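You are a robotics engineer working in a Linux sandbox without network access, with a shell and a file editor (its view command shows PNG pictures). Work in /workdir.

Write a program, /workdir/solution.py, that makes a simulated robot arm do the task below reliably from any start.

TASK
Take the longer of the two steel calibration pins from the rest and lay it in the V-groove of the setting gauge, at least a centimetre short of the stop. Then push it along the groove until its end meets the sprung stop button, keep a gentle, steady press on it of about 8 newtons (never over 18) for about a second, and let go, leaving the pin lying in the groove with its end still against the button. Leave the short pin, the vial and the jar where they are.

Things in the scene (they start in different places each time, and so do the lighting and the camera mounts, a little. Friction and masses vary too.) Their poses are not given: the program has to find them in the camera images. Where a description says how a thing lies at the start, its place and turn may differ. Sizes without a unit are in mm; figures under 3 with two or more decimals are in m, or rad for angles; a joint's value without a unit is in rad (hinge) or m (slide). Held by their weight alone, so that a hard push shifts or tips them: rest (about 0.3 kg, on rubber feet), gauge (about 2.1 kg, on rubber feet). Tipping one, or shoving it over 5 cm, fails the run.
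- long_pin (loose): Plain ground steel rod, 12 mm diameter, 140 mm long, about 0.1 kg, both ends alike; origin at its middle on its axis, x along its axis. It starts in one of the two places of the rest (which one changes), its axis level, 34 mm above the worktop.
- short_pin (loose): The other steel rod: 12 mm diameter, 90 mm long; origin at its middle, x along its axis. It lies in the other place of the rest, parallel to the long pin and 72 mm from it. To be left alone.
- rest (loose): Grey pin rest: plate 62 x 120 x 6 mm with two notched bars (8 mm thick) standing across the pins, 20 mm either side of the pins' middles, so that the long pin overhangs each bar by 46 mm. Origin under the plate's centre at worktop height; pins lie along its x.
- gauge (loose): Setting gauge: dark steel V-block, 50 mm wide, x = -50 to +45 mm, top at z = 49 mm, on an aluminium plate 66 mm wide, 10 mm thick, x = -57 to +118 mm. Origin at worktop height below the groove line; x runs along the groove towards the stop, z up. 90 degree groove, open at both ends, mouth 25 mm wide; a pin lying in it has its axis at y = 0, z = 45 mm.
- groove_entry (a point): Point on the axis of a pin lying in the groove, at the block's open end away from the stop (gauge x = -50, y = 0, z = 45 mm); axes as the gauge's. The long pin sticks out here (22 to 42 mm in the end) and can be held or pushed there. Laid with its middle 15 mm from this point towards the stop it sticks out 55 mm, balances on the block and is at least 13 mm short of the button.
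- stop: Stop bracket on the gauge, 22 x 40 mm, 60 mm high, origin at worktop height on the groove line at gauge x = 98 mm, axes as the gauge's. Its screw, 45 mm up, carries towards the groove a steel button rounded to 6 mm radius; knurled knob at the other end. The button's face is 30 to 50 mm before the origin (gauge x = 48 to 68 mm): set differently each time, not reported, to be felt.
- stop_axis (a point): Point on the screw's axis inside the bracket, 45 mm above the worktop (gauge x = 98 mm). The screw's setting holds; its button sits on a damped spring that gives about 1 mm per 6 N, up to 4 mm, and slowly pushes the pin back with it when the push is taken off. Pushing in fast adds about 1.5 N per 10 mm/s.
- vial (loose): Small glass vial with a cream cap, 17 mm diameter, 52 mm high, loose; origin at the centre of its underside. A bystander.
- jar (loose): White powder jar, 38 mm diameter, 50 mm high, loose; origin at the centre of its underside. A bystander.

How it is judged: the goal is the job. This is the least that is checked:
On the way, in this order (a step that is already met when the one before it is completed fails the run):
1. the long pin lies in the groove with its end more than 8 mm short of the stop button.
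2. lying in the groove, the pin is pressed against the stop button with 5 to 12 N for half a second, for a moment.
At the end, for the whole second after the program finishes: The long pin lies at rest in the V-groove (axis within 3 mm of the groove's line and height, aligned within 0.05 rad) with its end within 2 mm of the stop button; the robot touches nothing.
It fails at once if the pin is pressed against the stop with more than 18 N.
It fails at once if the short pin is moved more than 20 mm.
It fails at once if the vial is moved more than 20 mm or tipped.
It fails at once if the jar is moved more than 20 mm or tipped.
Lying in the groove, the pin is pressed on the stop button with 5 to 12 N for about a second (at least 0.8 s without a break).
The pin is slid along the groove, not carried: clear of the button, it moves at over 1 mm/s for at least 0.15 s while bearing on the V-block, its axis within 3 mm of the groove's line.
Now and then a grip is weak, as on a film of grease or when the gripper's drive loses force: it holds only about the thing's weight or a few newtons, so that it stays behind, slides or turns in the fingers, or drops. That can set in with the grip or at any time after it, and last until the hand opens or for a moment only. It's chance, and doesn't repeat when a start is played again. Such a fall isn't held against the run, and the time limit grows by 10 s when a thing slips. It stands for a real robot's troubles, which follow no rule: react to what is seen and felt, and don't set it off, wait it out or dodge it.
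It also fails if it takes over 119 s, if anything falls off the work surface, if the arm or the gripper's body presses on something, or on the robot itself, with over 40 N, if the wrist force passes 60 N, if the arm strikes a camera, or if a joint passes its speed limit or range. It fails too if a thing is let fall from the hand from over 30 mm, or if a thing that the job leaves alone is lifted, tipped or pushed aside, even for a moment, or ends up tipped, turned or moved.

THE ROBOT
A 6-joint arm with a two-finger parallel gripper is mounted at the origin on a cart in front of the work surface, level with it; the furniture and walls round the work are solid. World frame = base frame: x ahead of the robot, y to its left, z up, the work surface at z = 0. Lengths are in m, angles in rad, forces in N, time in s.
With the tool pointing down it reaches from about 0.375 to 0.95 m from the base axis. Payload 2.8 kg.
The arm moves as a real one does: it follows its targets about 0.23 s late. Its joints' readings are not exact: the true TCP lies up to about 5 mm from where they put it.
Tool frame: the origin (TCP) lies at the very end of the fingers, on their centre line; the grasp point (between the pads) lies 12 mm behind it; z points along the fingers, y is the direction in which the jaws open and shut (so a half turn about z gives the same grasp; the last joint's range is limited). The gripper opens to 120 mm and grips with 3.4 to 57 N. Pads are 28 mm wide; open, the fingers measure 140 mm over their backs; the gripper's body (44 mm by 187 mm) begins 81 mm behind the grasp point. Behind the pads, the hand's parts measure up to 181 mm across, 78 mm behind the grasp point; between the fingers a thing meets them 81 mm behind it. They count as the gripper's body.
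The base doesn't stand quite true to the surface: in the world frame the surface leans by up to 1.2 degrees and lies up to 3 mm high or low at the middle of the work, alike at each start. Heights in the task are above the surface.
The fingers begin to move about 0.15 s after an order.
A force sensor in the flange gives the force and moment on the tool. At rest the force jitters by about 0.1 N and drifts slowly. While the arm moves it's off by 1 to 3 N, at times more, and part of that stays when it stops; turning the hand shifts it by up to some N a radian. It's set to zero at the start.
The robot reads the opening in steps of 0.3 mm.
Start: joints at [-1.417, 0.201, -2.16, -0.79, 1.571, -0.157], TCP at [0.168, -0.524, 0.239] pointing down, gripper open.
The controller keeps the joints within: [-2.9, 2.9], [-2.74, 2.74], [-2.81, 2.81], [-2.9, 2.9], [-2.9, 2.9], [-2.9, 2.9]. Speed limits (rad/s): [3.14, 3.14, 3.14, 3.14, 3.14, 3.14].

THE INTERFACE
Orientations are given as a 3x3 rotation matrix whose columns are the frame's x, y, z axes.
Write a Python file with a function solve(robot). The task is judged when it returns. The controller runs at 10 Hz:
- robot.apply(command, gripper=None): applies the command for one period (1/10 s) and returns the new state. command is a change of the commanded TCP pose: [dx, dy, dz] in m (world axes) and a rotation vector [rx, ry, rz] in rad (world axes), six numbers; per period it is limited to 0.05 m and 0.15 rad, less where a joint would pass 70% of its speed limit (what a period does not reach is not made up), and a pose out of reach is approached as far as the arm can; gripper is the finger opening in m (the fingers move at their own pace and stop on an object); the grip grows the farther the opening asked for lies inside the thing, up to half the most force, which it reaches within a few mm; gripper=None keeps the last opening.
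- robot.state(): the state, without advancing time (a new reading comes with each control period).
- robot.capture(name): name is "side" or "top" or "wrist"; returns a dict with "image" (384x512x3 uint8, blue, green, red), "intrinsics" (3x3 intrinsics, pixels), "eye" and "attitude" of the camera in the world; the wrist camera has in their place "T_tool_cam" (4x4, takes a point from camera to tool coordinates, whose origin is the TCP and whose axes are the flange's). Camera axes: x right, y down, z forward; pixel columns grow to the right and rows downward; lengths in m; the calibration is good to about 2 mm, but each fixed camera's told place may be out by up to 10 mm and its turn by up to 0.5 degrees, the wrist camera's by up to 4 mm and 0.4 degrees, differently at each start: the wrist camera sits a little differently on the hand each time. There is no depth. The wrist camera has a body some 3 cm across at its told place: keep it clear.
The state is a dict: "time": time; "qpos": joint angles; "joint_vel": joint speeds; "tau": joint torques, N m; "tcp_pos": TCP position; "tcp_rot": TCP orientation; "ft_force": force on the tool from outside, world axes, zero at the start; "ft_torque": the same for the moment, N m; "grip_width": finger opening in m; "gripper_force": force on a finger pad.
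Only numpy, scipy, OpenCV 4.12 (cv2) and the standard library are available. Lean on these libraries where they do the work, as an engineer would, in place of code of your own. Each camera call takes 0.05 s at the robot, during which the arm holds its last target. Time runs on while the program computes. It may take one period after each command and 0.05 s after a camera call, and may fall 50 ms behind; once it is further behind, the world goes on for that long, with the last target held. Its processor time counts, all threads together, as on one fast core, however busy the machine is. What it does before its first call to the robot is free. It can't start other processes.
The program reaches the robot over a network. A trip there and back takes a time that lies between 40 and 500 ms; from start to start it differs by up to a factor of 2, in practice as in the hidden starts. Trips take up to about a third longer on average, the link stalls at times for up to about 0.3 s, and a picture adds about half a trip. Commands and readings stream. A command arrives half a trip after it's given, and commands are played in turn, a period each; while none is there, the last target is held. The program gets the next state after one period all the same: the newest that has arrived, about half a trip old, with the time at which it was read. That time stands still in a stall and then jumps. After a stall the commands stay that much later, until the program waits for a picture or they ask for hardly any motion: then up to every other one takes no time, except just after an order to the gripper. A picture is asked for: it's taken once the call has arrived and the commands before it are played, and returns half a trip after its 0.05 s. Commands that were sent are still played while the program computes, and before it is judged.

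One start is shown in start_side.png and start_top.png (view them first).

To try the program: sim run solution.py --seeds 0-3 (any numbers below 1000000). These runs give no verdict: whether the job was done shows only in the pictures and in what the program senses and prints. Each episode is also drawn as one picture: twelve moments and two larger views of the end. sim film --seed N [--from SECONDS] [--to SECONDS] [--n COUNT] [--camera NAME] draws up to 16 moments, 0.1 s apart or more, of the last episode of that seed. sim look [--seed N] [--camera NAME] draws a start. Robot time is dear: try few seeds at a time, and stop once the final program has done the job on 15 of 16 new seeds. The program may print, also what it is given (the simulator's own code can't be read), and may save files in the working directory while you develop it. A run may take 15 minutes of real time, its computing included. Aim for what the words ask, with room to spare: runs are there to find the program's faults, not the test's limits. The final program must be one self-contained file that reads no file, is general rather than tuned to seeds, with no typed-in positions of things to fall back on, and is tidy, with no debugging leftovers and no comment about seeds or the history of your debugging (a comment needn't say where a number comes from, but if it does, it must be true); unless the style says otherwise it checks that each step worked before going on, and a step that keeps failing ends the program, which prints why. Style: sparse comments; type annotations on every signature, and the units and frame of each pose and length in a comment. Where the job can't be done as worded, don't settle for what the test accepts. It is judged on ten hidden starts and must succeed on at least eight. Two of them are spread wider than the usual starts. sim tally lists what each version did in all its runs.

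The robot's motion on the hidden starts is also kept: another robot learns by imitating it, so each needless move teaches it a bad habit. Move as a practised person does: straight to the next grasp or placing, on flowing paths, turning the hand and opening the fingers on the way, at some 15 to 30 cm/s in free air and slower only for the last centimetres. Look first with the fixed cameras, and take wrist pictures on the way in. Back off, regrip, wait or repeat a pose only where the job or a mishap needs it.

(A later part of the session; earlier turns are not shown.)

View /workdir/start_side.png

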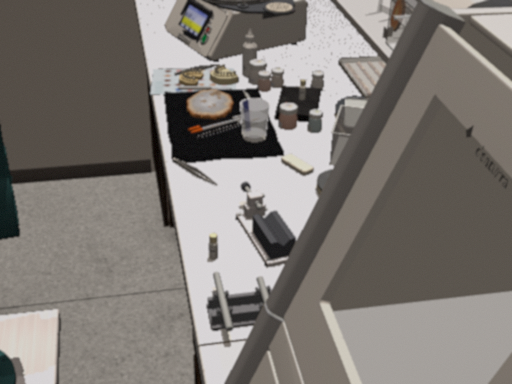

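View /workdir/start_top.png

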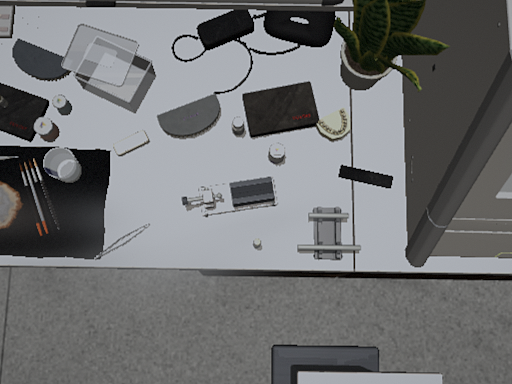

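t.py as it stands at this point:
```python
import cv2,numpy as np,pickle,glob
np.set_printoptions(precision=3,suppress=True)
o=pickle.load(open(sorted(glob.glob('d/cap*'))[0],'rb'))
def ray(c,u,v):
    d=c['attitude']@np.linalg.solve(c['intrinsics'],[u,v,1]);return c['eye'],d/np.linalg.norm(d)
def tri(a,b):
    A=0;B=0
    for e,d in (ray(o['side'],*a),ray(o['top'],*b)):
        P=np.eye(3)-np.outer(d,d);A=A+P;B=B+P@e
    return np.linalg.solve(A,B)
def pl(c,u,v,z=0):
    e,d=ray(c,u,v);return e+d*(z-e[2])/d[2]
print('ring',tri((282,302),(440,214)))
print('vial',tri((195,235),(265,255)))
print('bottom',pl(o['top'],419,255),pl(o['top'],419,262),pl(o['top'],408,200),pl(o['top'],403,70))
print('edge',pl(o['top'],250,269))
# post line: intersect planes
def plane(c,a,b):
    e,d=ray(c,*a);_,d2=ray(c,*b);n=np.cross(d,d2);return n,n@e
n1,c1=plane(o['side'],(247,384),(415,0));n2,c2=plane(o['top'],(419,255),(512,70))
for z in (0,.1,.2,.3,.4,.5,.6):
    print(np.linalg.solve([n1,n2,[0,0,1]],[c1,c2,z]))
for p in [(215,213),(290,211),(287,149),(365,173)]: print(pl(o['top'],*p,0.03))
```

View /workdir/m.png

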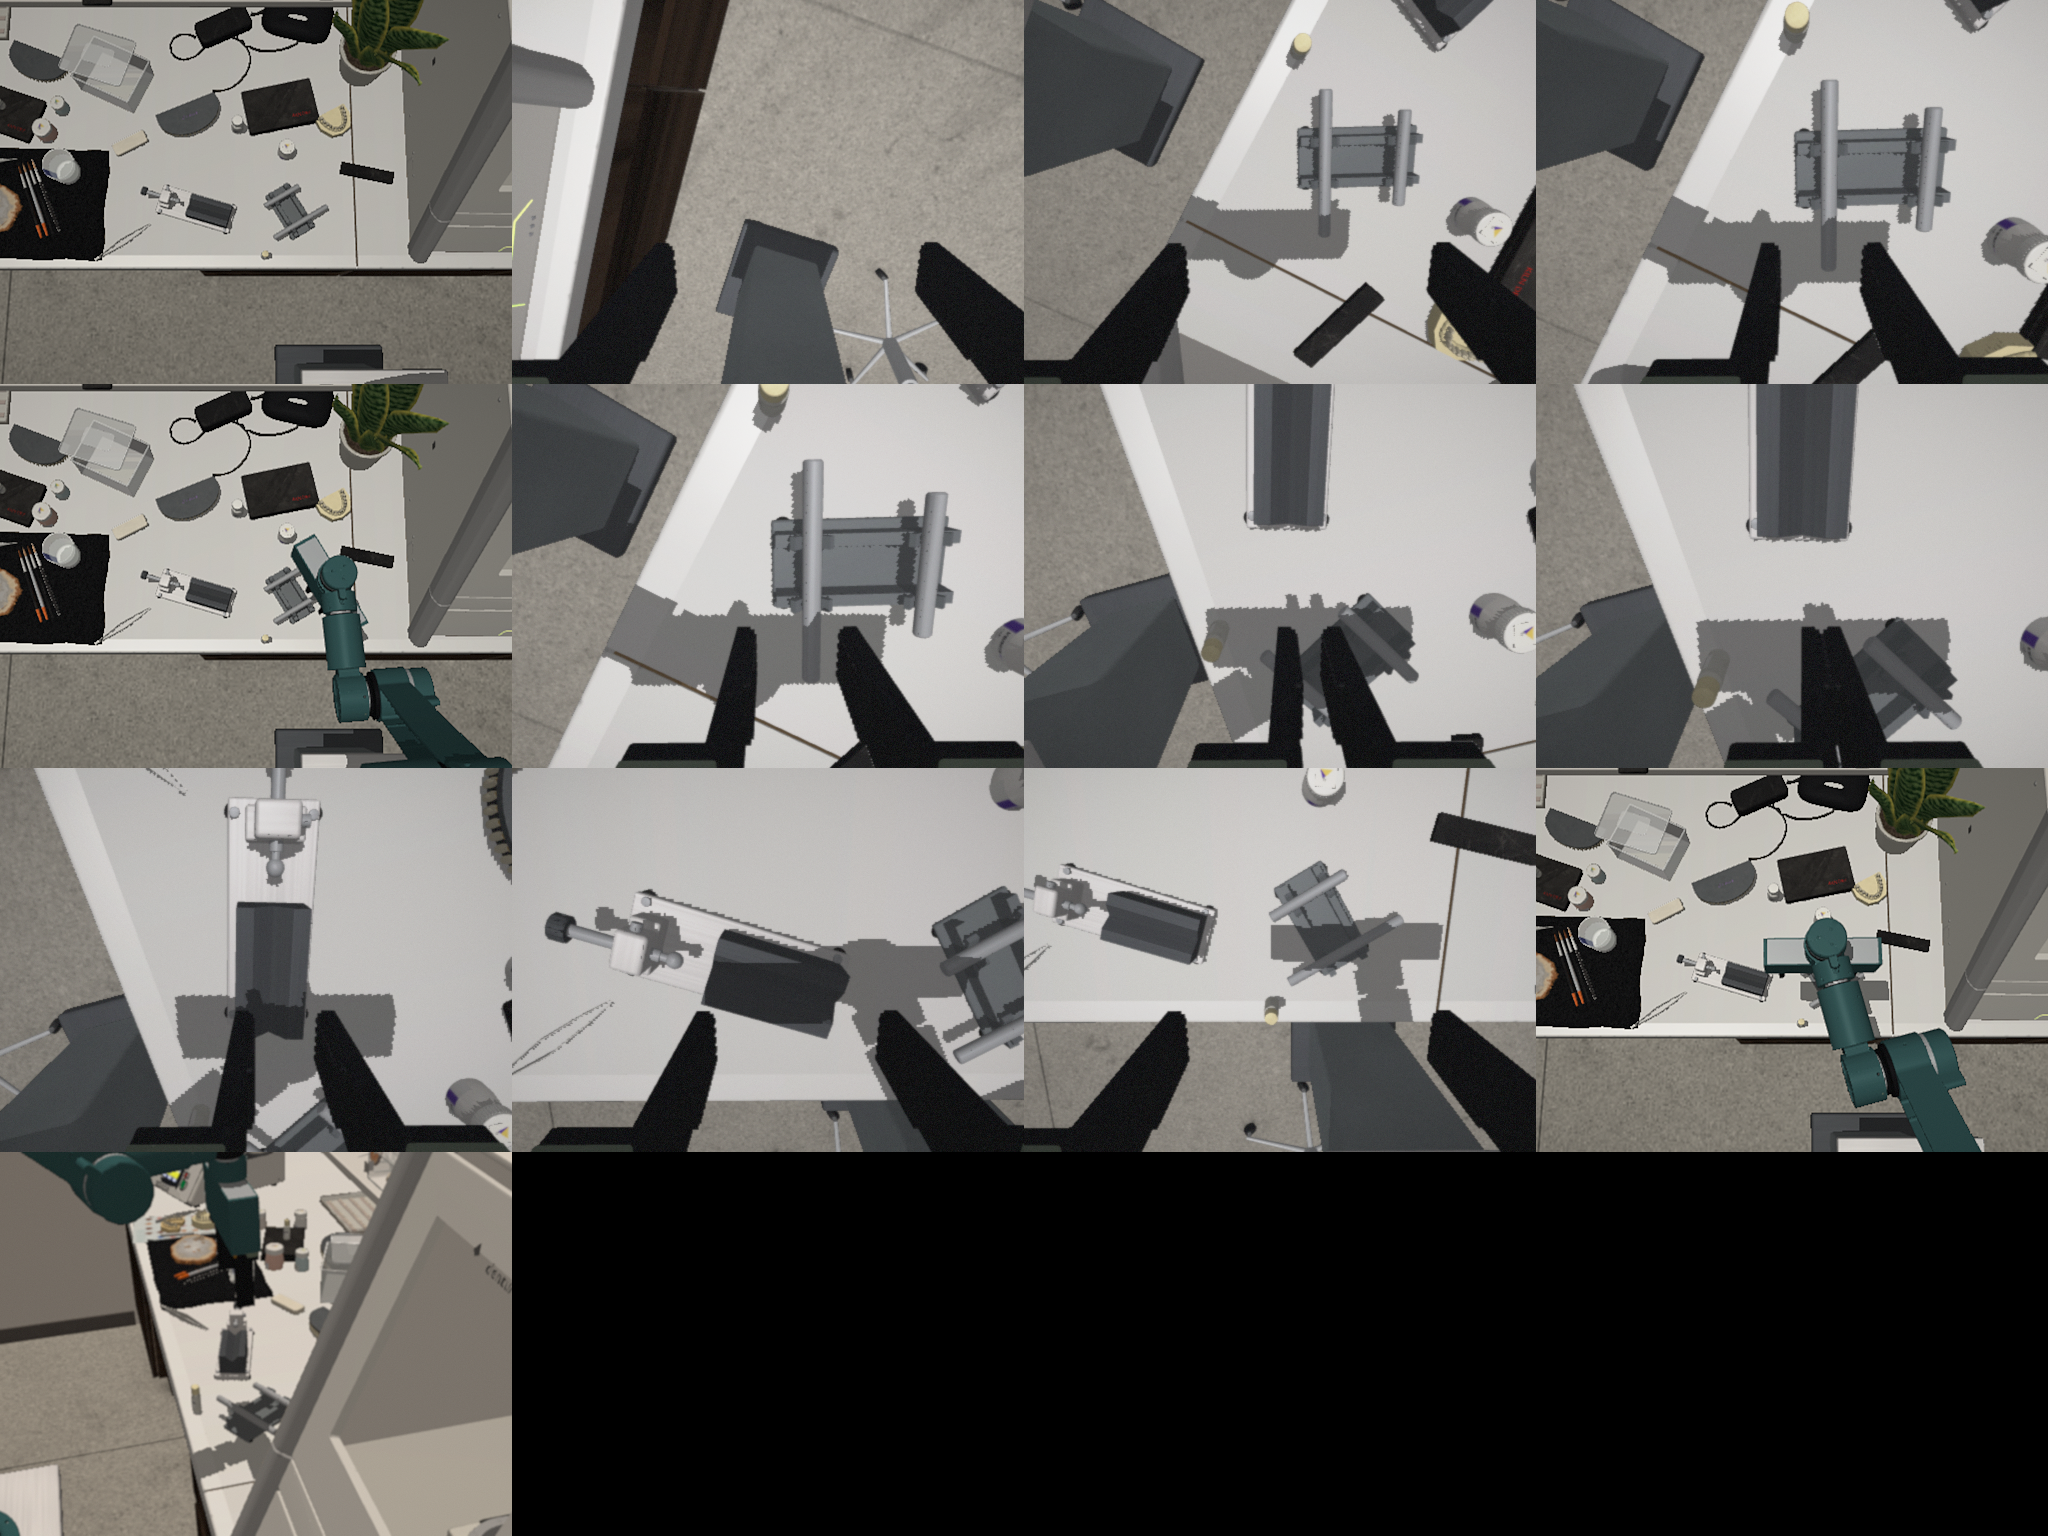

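```bash
cd /workdir; python -c "
import pickle,cv2,numpy as np
log,pics=pickle.load(open('d/ex.pkl','rb'))
im=[c['image'] for n,c,*_ in pics]
z=lambda i,x,y,w,h,f:cv2.resize(im[i][y:y+h,x:x+w],None,fx=f,fy=f,interpolation=cv2.INTER_CUBIC)
g=lambda a:(255*(a/255.)**.6).astype('uint8')
cv2.imwrite('m.png',g(np.vstack([np.hstack([z(5,200,60,300,250,3),z(8,160,0,300,250,3)]),np.hstack([z(9,20,80,360,300,2.5),z(3,190,200,200,166,4.5)[:750].copy() if 0 else cv2.resize(im[3][184:384,180:420],(900,750),interpolation=cv2.INTER_CUBIC)])])))
"
```

View /workdir/m.png

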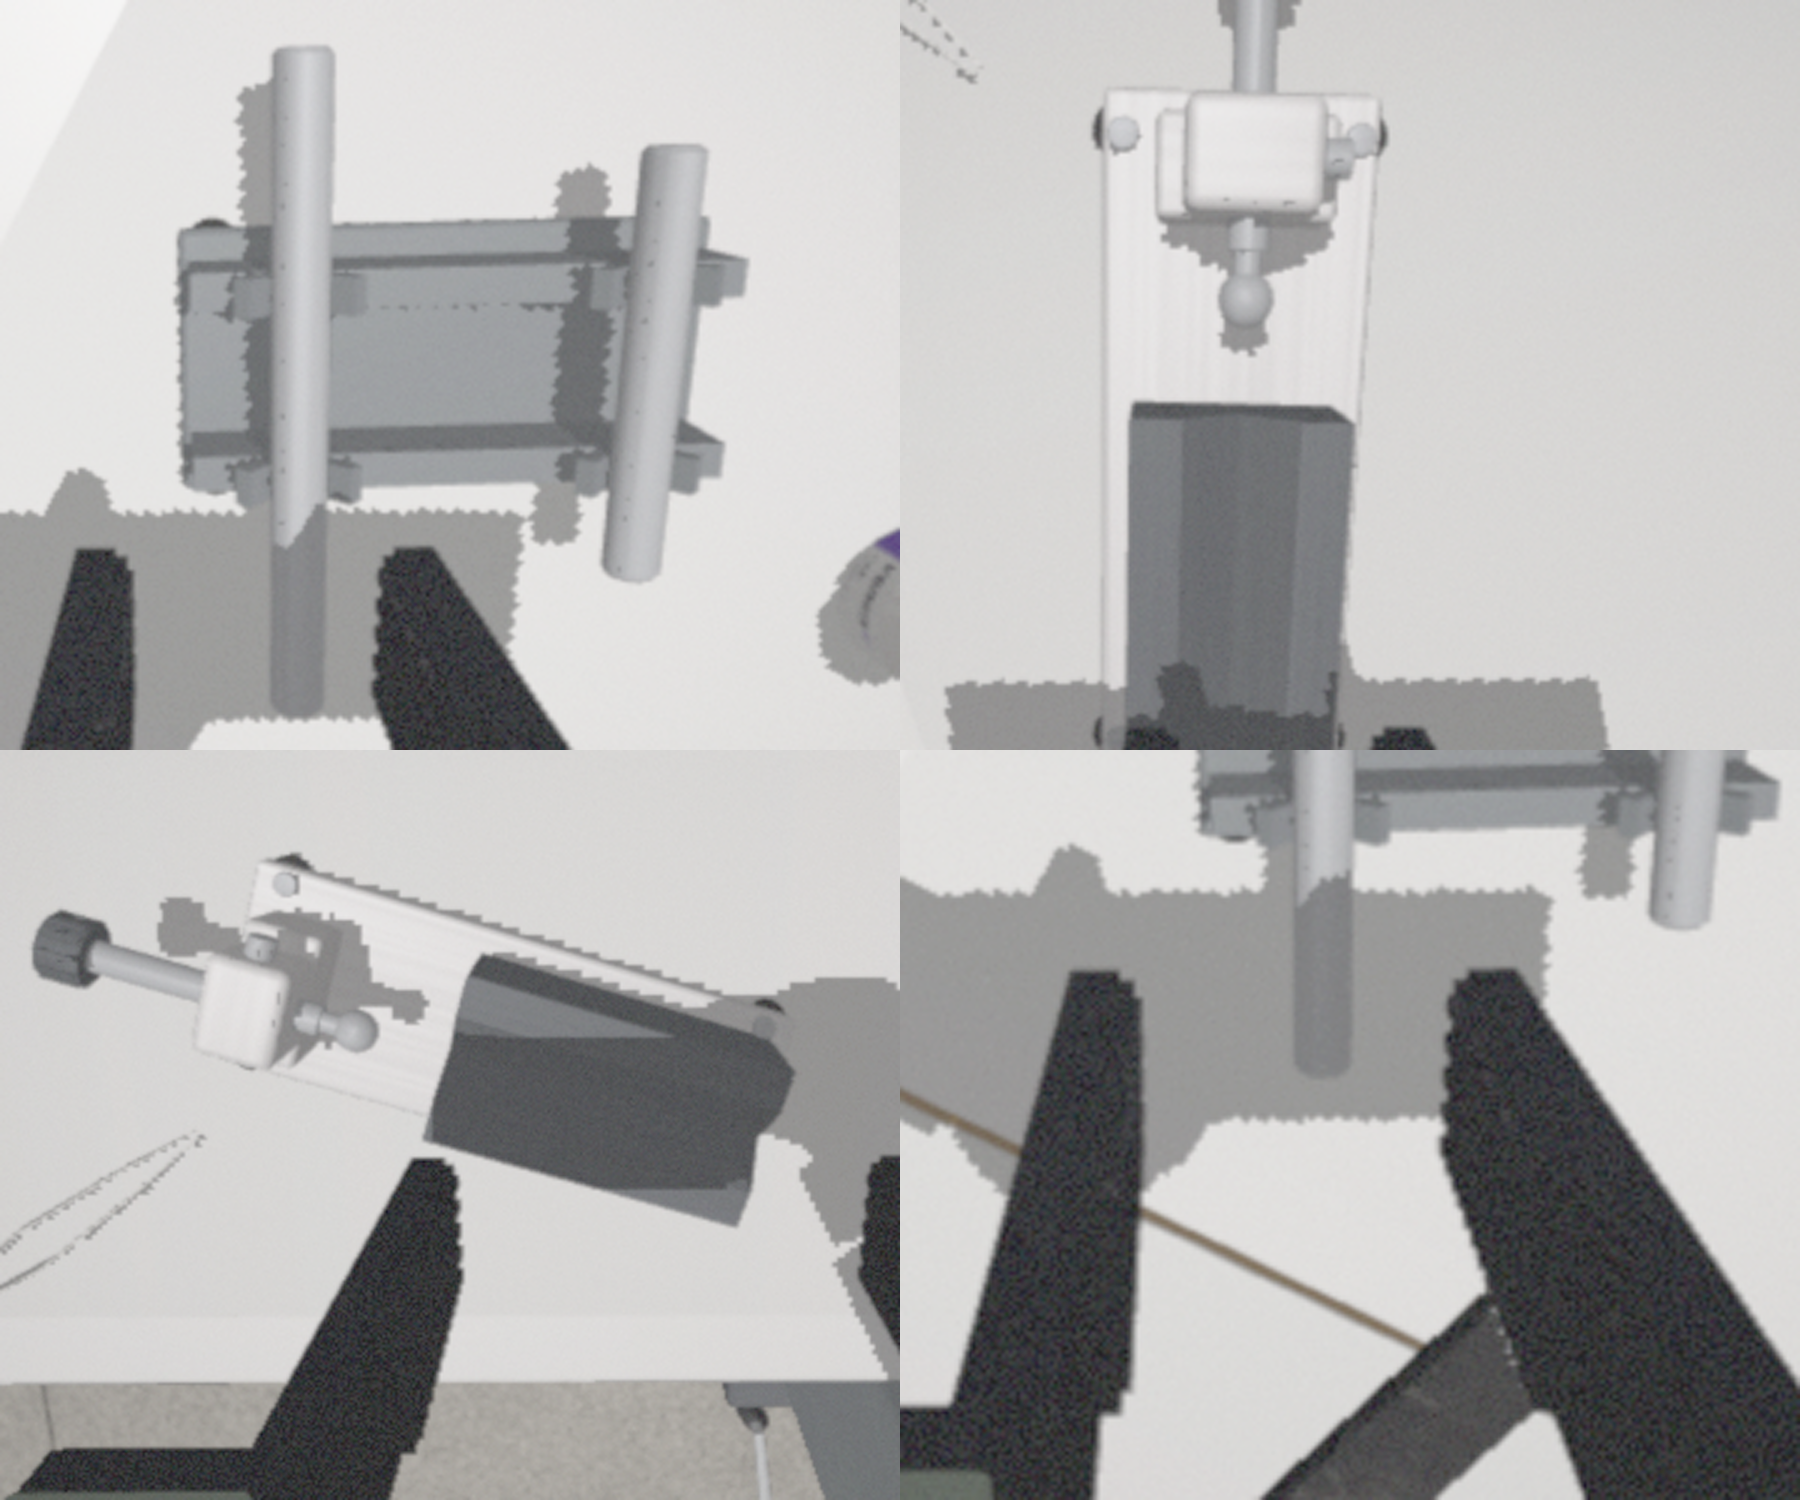

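```bash
cd /workdir; mkdir -p L; for s in $(seq 0 39); do for c in wrist top; do f=$(sim look --seed $s --camera $c | awk '{print $2}'); mv $f L/${c}_$s.png; done; done; python -c "
import cv2,numpy as np
c=[]
for s in range(12):
  i=cv2.imread(f'L/wrist_{s}.png');i=(255*(i/255.)**.5).astype('uint8')
  c.append(cv2.resize(np.hstack([i[225:325,110:190],i[225:325,385:465]]),None,fx=3,fy=3,interpolation=cv2.INTER_NEAREST))
cv2.imwrite('m.png',np.vstack([np.hstack(c[i:i+4]) for i in range(0,12,4)]))
c=[cv2.imread(f'L/top_{s}.png')[100:290,120:420] for s in range(12,40)]
cv2.imwrite('m2.png',cv2.resize(np.vstack([np.hstack(c[i:i+4]) for i in range(0,28,4)]),None,fx=1.4,fy=1.4))
"
```

View /workdir/m.png

View /workdir/m2.png

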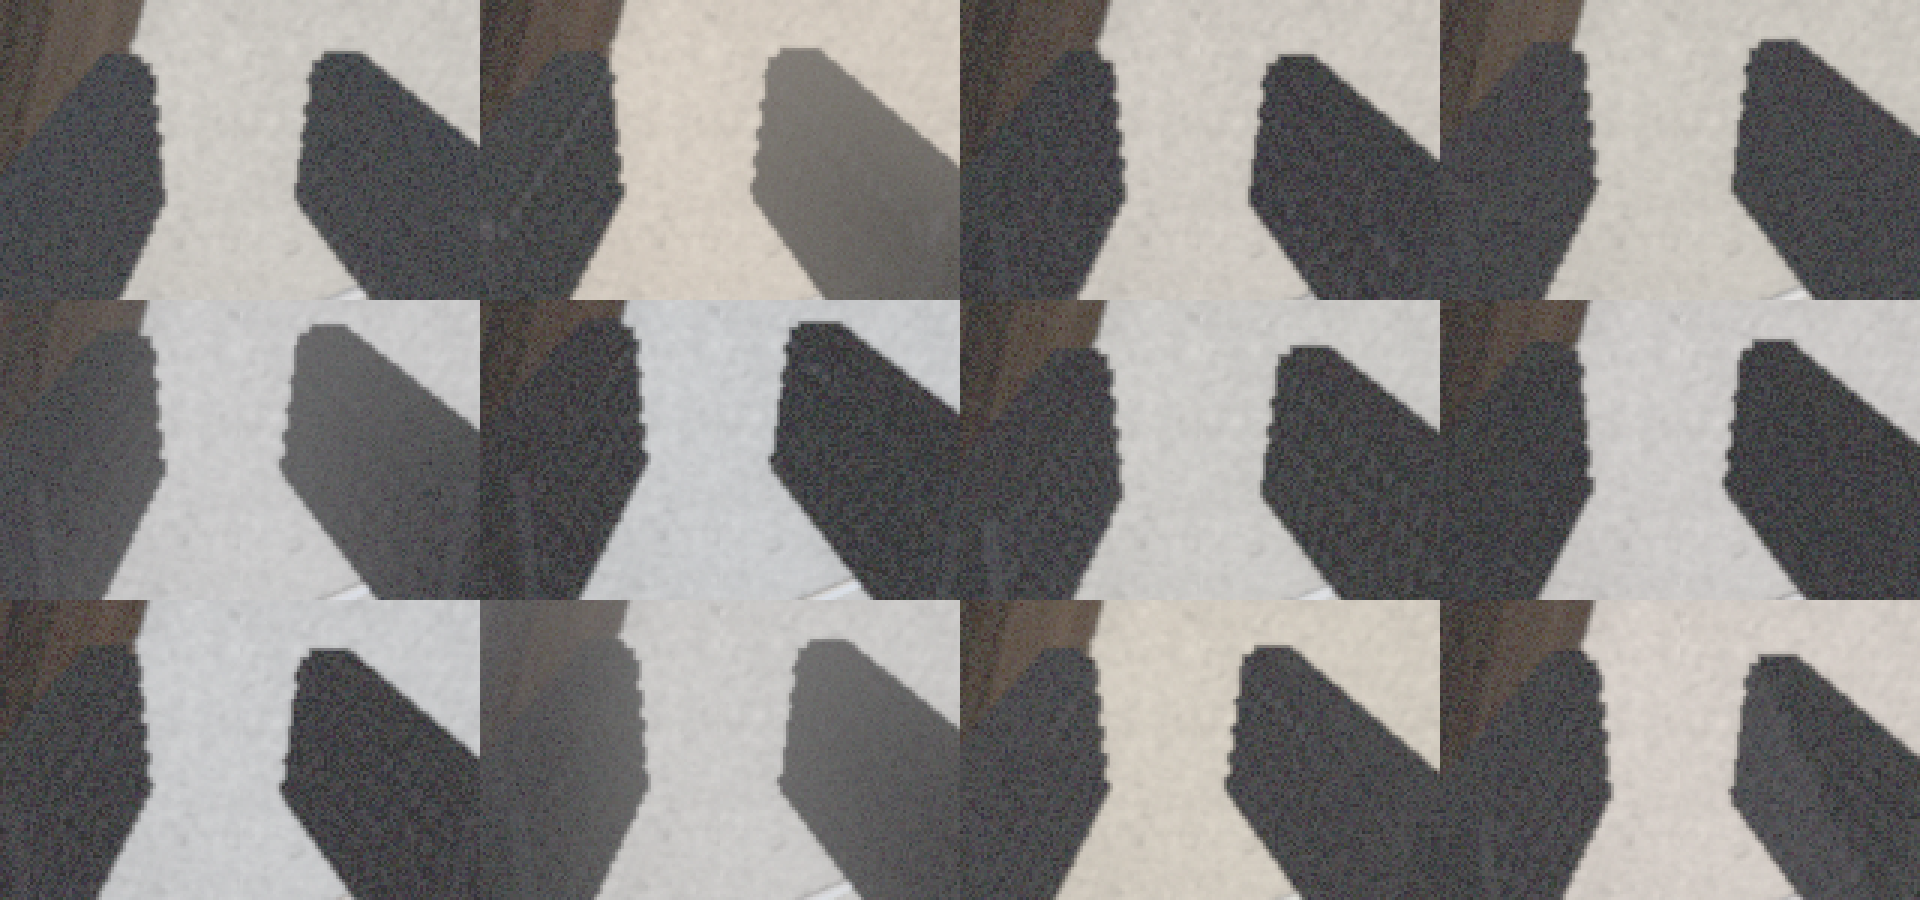

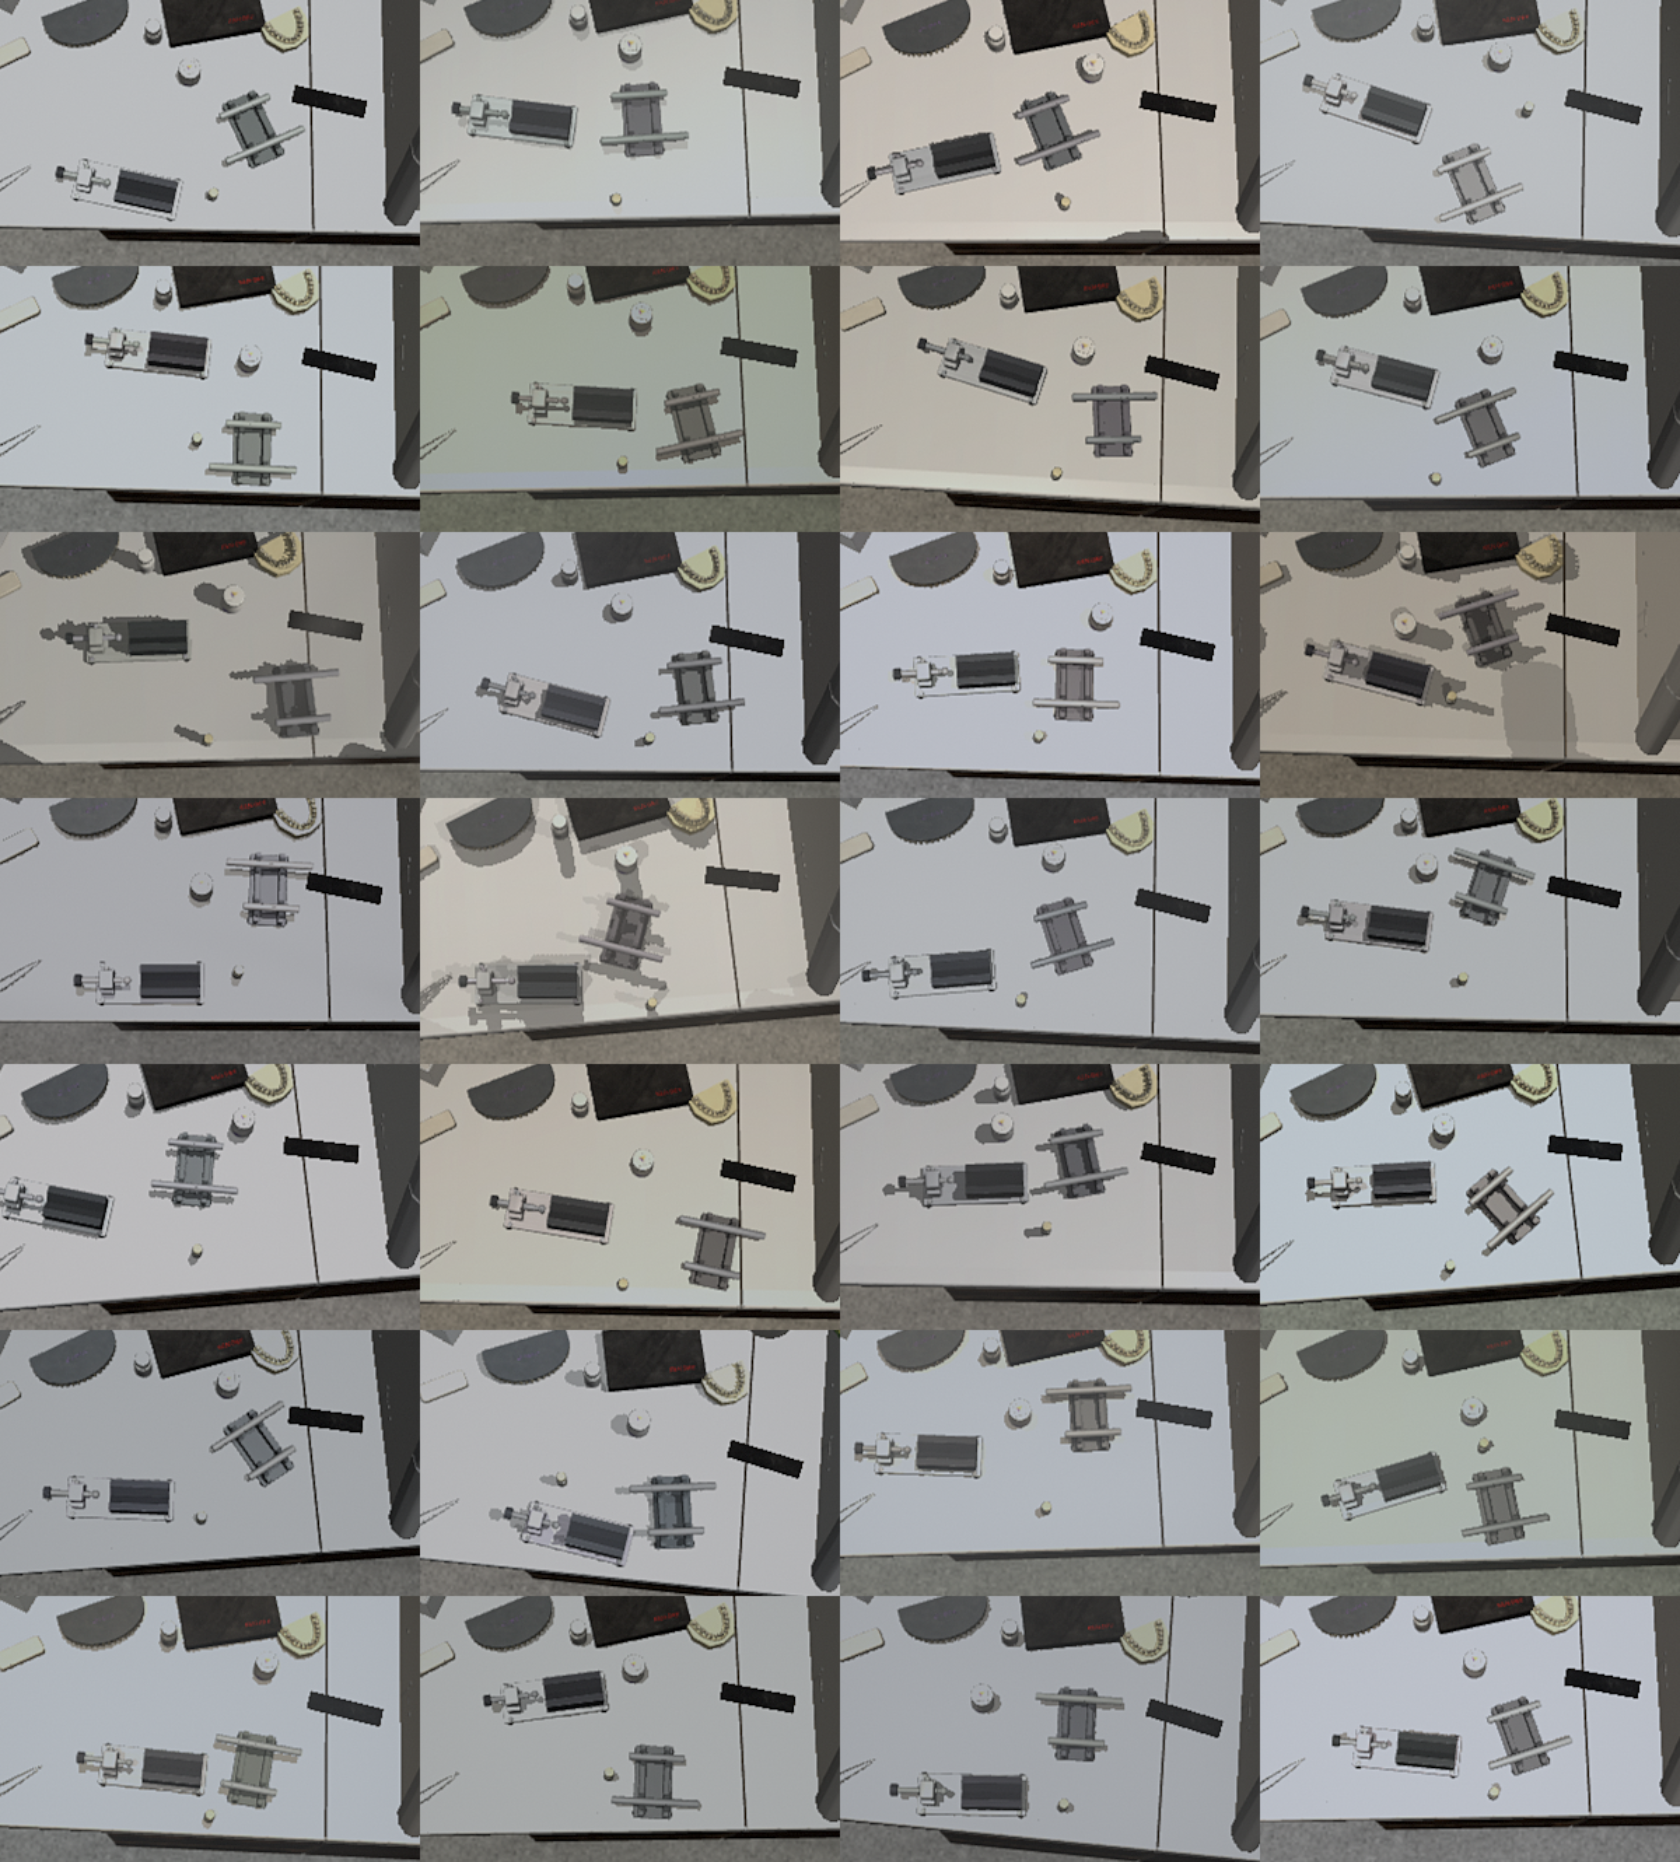

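```bash
cd /workdir; cat > t.py <<'E'
import pickle,cv2,numpy as np
np.set_printoptions(precision=1,suppress=True,linewidth=200)
log,pics=pickle.load(open('d/ex.pkl','rb'))
# mean inner-corner features over looks
F=[]
for s in range(40):
    g=cv2.imread(f'L/wrist_{s}.png').mean(2)
    def col(r0,r1,c0,c1):
        p=np.abs(np.diff(g[r0:r1,c0:c1].mean(0)));k=p.argmax();w=p[max(k-2,0):k+3];return c0+.5+(w*np.arange(max(k-2,0),max(k-2,0)+len(w))).sum()/w.sum()
    r=col(255,275,395,430);l=col(255,275,150,180)
    p=np.abs(np.diff(g[222:255,int(r)+9:int(r)+15].mean(1)));t=222.5+p.argmax()
    F.append((l,r,t))
F=np.array(F);print(F[0],F.mean(0),F.std(0),(F[:,1]-F[:,0]).mean(),(F[:,1]-F[:,0]).std(),F.min(0),F.max(0))
for i in (10,3):
  c=pics[i][1];g=pics[i][3]['grip_width'];K=c['intrinsics'];T=c['T_tool_cam']
  m=(cv2.GaussianBlur(c['image'].mean(2),(0,0),.7)<50).astype('uint8');m[:235]=0;m[345:]=0
  for k in cv2.findContours(m,cv2.RETR_EXTERNAL,cv2.CHAIN_APPROX_NONE)[0]:
    if len(k)<150: continue
    print('--',g)
    for u,v in cv2.approxPolyDP(k,1.3,True)[:,0]:
        d=T[:3,:3]@np.linalg.solve(K,[u,v,1]);e=T[:3,3]
        print(u,v,'z0',1e3*(e+d*(-e[2])/d[2]),'x14',1e3*(e+d*(.014-e[0])/d[0]),'x-14',1e3*(e+d*(-.014-e[0])/d[0]))
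E
python t.py
```

```text
[162.5 405.8 241.5] [160.7 403.  238.3] [3.3 3.4 3.8] 242.34501840916596 2.5136848365082334 [152.1 395.9 229.5] [167.1 409.6 244.5]
-- 0.12002000000000002
155 244 z0 [  9.7 -62.6   0. ] x14 [ 14.  -59.5 -10. ] x-14 [-14.  -79.6  54.5]
145 244 z0 [  9.7 -67.5   0. ] x14 [ 14.  -64.1 -10. ] x-14 [-14.  -86.2  54.5]
60 344 z0 [ -48.8 -118.7    0. ] x14 [ 14.  -66.7 -79. ] x-14 [-14.  -89.9 -43.8]
140 344 z0 [-48.9 -75.5  -0. ] x14 [ 14.  -44.6 -79. ] x-14 [-14.  -58.4 -43.8]
164 292 z0 [-17.1 -60.1   0. ] x14 [ 14.  -44.8 -51.9] x-14 [-14.  -58.6  -5.2]
162 278 z0 [ -9.  -60.6   0. ] x14 [ 14.  -48.  -41.9] x-14 [-14.  -63.3   9. ]
163 271 z0 [ -5.1 -59.8   0. ] x14 [ 14.  -49.1 -36.4] x-14 [-14.  -64.7  16.9]
161 268 z0 [ -3.4 -60.6   0. ] x14 [ 14.  -50.5 -33.8] x-14 [-14.  -66.8  20.5]
162 261 z0 [  0.5 -59.8   0. ] x14 [ 14.  -51.7 -27.6] x-14 [-14.  -68.5  29.4]
160 259 z0 [  1.6 -60.8  -0. ] x14 [ 14.  -53.  -25.7] x-14 [-14.  -70.4  32.1]
161 253 z0 [  4.8 -60.    0. ] x14 [ 14.  -54.2 -19.8] x-14 [-14.  -72.   40.6]
-- 0.12002000000000002
413 243 z0 [10.2 64.8  0. ] x14 [14.  60.6 -8.8] x-14 [-14.   91.5  56.2]
408 251 z0 [ 5.9 62.8  0. ] x14 [ 14.   54.6 -17.7] x-14 [-14.   83.   43.5]
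409 257 z0 [ 2.6 63.7  0. ] x14 [ 14.   52.5 -23.8] x-14 [-14.   80.1  34.8]
407 259 z0 [ 1.5 62.9  0. ] x14 [ 14.   50.9 -25.7] x-14 [-14.   77.8  32.1]
404 292 z0 [-17.1  63.6   0. ] x14 [ 14.   39.2 -51.9] x-14 [-14.   61.1  -5.2]
442 343 z0 [-48.3  87.8  -0. ] x14 [ 14.   39.2 -78.6] x-14 [-14.   61.  -43.3]
511 344 z0 [-48.9 125.3   0. ] x14 [ 14.   58.1 -79. ] x-14 [-14.   88.  -43.9]
511 312 z0 [-29.  121.2   0. ] x14 [ 14.   68.5 -63.9] x-14 [-14.  102.8 -22.3]
426 244 z0 [ 9.7 71.3  0. ] x14 [ 14.   66.1 -10. ] x-14 [-14.   99.4  54.5]
-- 0.04012
328 246 z0 [ 8.6 22.9  0. ] x14 [ 14.   20.2 -12.3] x-14 [-14.   34.   51.3]
326 251 z0 [ 5.9 22.1  0. ] x14 [ 14.   18.3 -17.7] x-14 [-14.   31.3  43.5]
327 267 z0 [-2.9 23.1  0. ] x14 [ 14.   15.9 -33. ] x-14 [-14.   27.8  21.7]
325 269 z0 [-4.  22.1  0. ] x14 [ 14.   14.7 -34.7] x-14 [-14.   26.2  19.3]
325 291 z0 [-16.5  22.8   0. ] x14 [ 14.   11.7 -51.2] x-14 [-14.   21.9  -4.2]
337 323 z0 [-35.7  30.2   0. ] x14 [ 14.   12.  -69.5] x-14 [-14.   22.2 -30.4]
337 328 z0 [-38.8  30.4   0. ] x14 [ 14.   11.4 -72. ] x-14 [-14.   21.5 -33.8]
318 344 z0 [-48.9  20.8   0. ] x14 [ 14.    4.6 -79. ] x-14 [-14.   11.8 -43.8]
340 344 z0 [-48.9  32.7   0. ] x14 [ 14.   10.7 -79. ] x-14 [-14.   20.5 -43.8]
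341 342 z0 [-47.6  33.1   0. ] x14 [ 14.   11.2 -78.2] x-14 [-14.   21.2 -42.7]
343 344 z0 [-48.9  34.3  -0. ] x14 [ 14.   11.6 -79. ] x-14 [-14.   21.7 -43.8]
412 344 z0 [-48.9  71.7   0. ] x14 [ 14.   30.7 -79. ] x-14 [-14.   48.9 -43.9]
344 243 z0 [10.2 30.7  0. ] x14 [14.  28.4 -8.8] x-14 [-14.   45.6  56.2]
332 243 z0 [10.2 24.8  0. ] x14 [14.  22.8 -8.8] x-14 [-14.   37.6  56.2]
-- 0.04012
236 243 z0 [ 10.2 -22.6   0. ] x14 [ 14.  -22.   -8.8] x-14 [-14.  -26.2  56.2]
227 243 z0 [ 10.2 -27.    0. ] x14 [ 14.  -26.2  -8.8] x-14 [-14.  -32.2  56.2]
225 245 z0 [  9.1 -28.    0. ] x14 [ 14.  -27.  -11.1] x-14 [-14.  -33.2  52.9]
214 287 z0 [-14.2 -34.3   0. ] x14 [ 14.  -27.7 -48.5] x-14 [-14.  -34.2  -0.4]
211 291 z0 [-16.5 -35.9   0. ] x14 [ 14.  -28.4 -51.2] x-14 [-14.  -35.3  -4.2]
210 303 z0 [-23.6 -36.7  -0. ] x14 [ 14.  -27.8 -58.7] x-14 [-14.  -34.4 -15. ]
198 344 z0 [-48.9 -44.1   0. ] x14 [ 14.  -28.6 -79. ] x-14 [-14.  -35.5 -43.8]
240 344 z0 [-48.9 -21.4   0. ] x14 [ 14.  -16.9 -79. ] x-14 [-14.  -18.9 -43.8]
244 291 z0 [-16.5 -18.9   0. ] x14 [ 14.  -16.8 -51.2] x-14 [-14.  -18.7  -4.2]
243 251 z0 [  5.9 -19.2   0. ] x14 [ 14.  -18.4 -17.7] x-14 [-14.  -21.1  43.5]
241 246 z0 [  8.6 -20.1   0. ] x14 [ 14.  -19.5 -12.3] x-14 [-14.  -22.6  51.3]
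```

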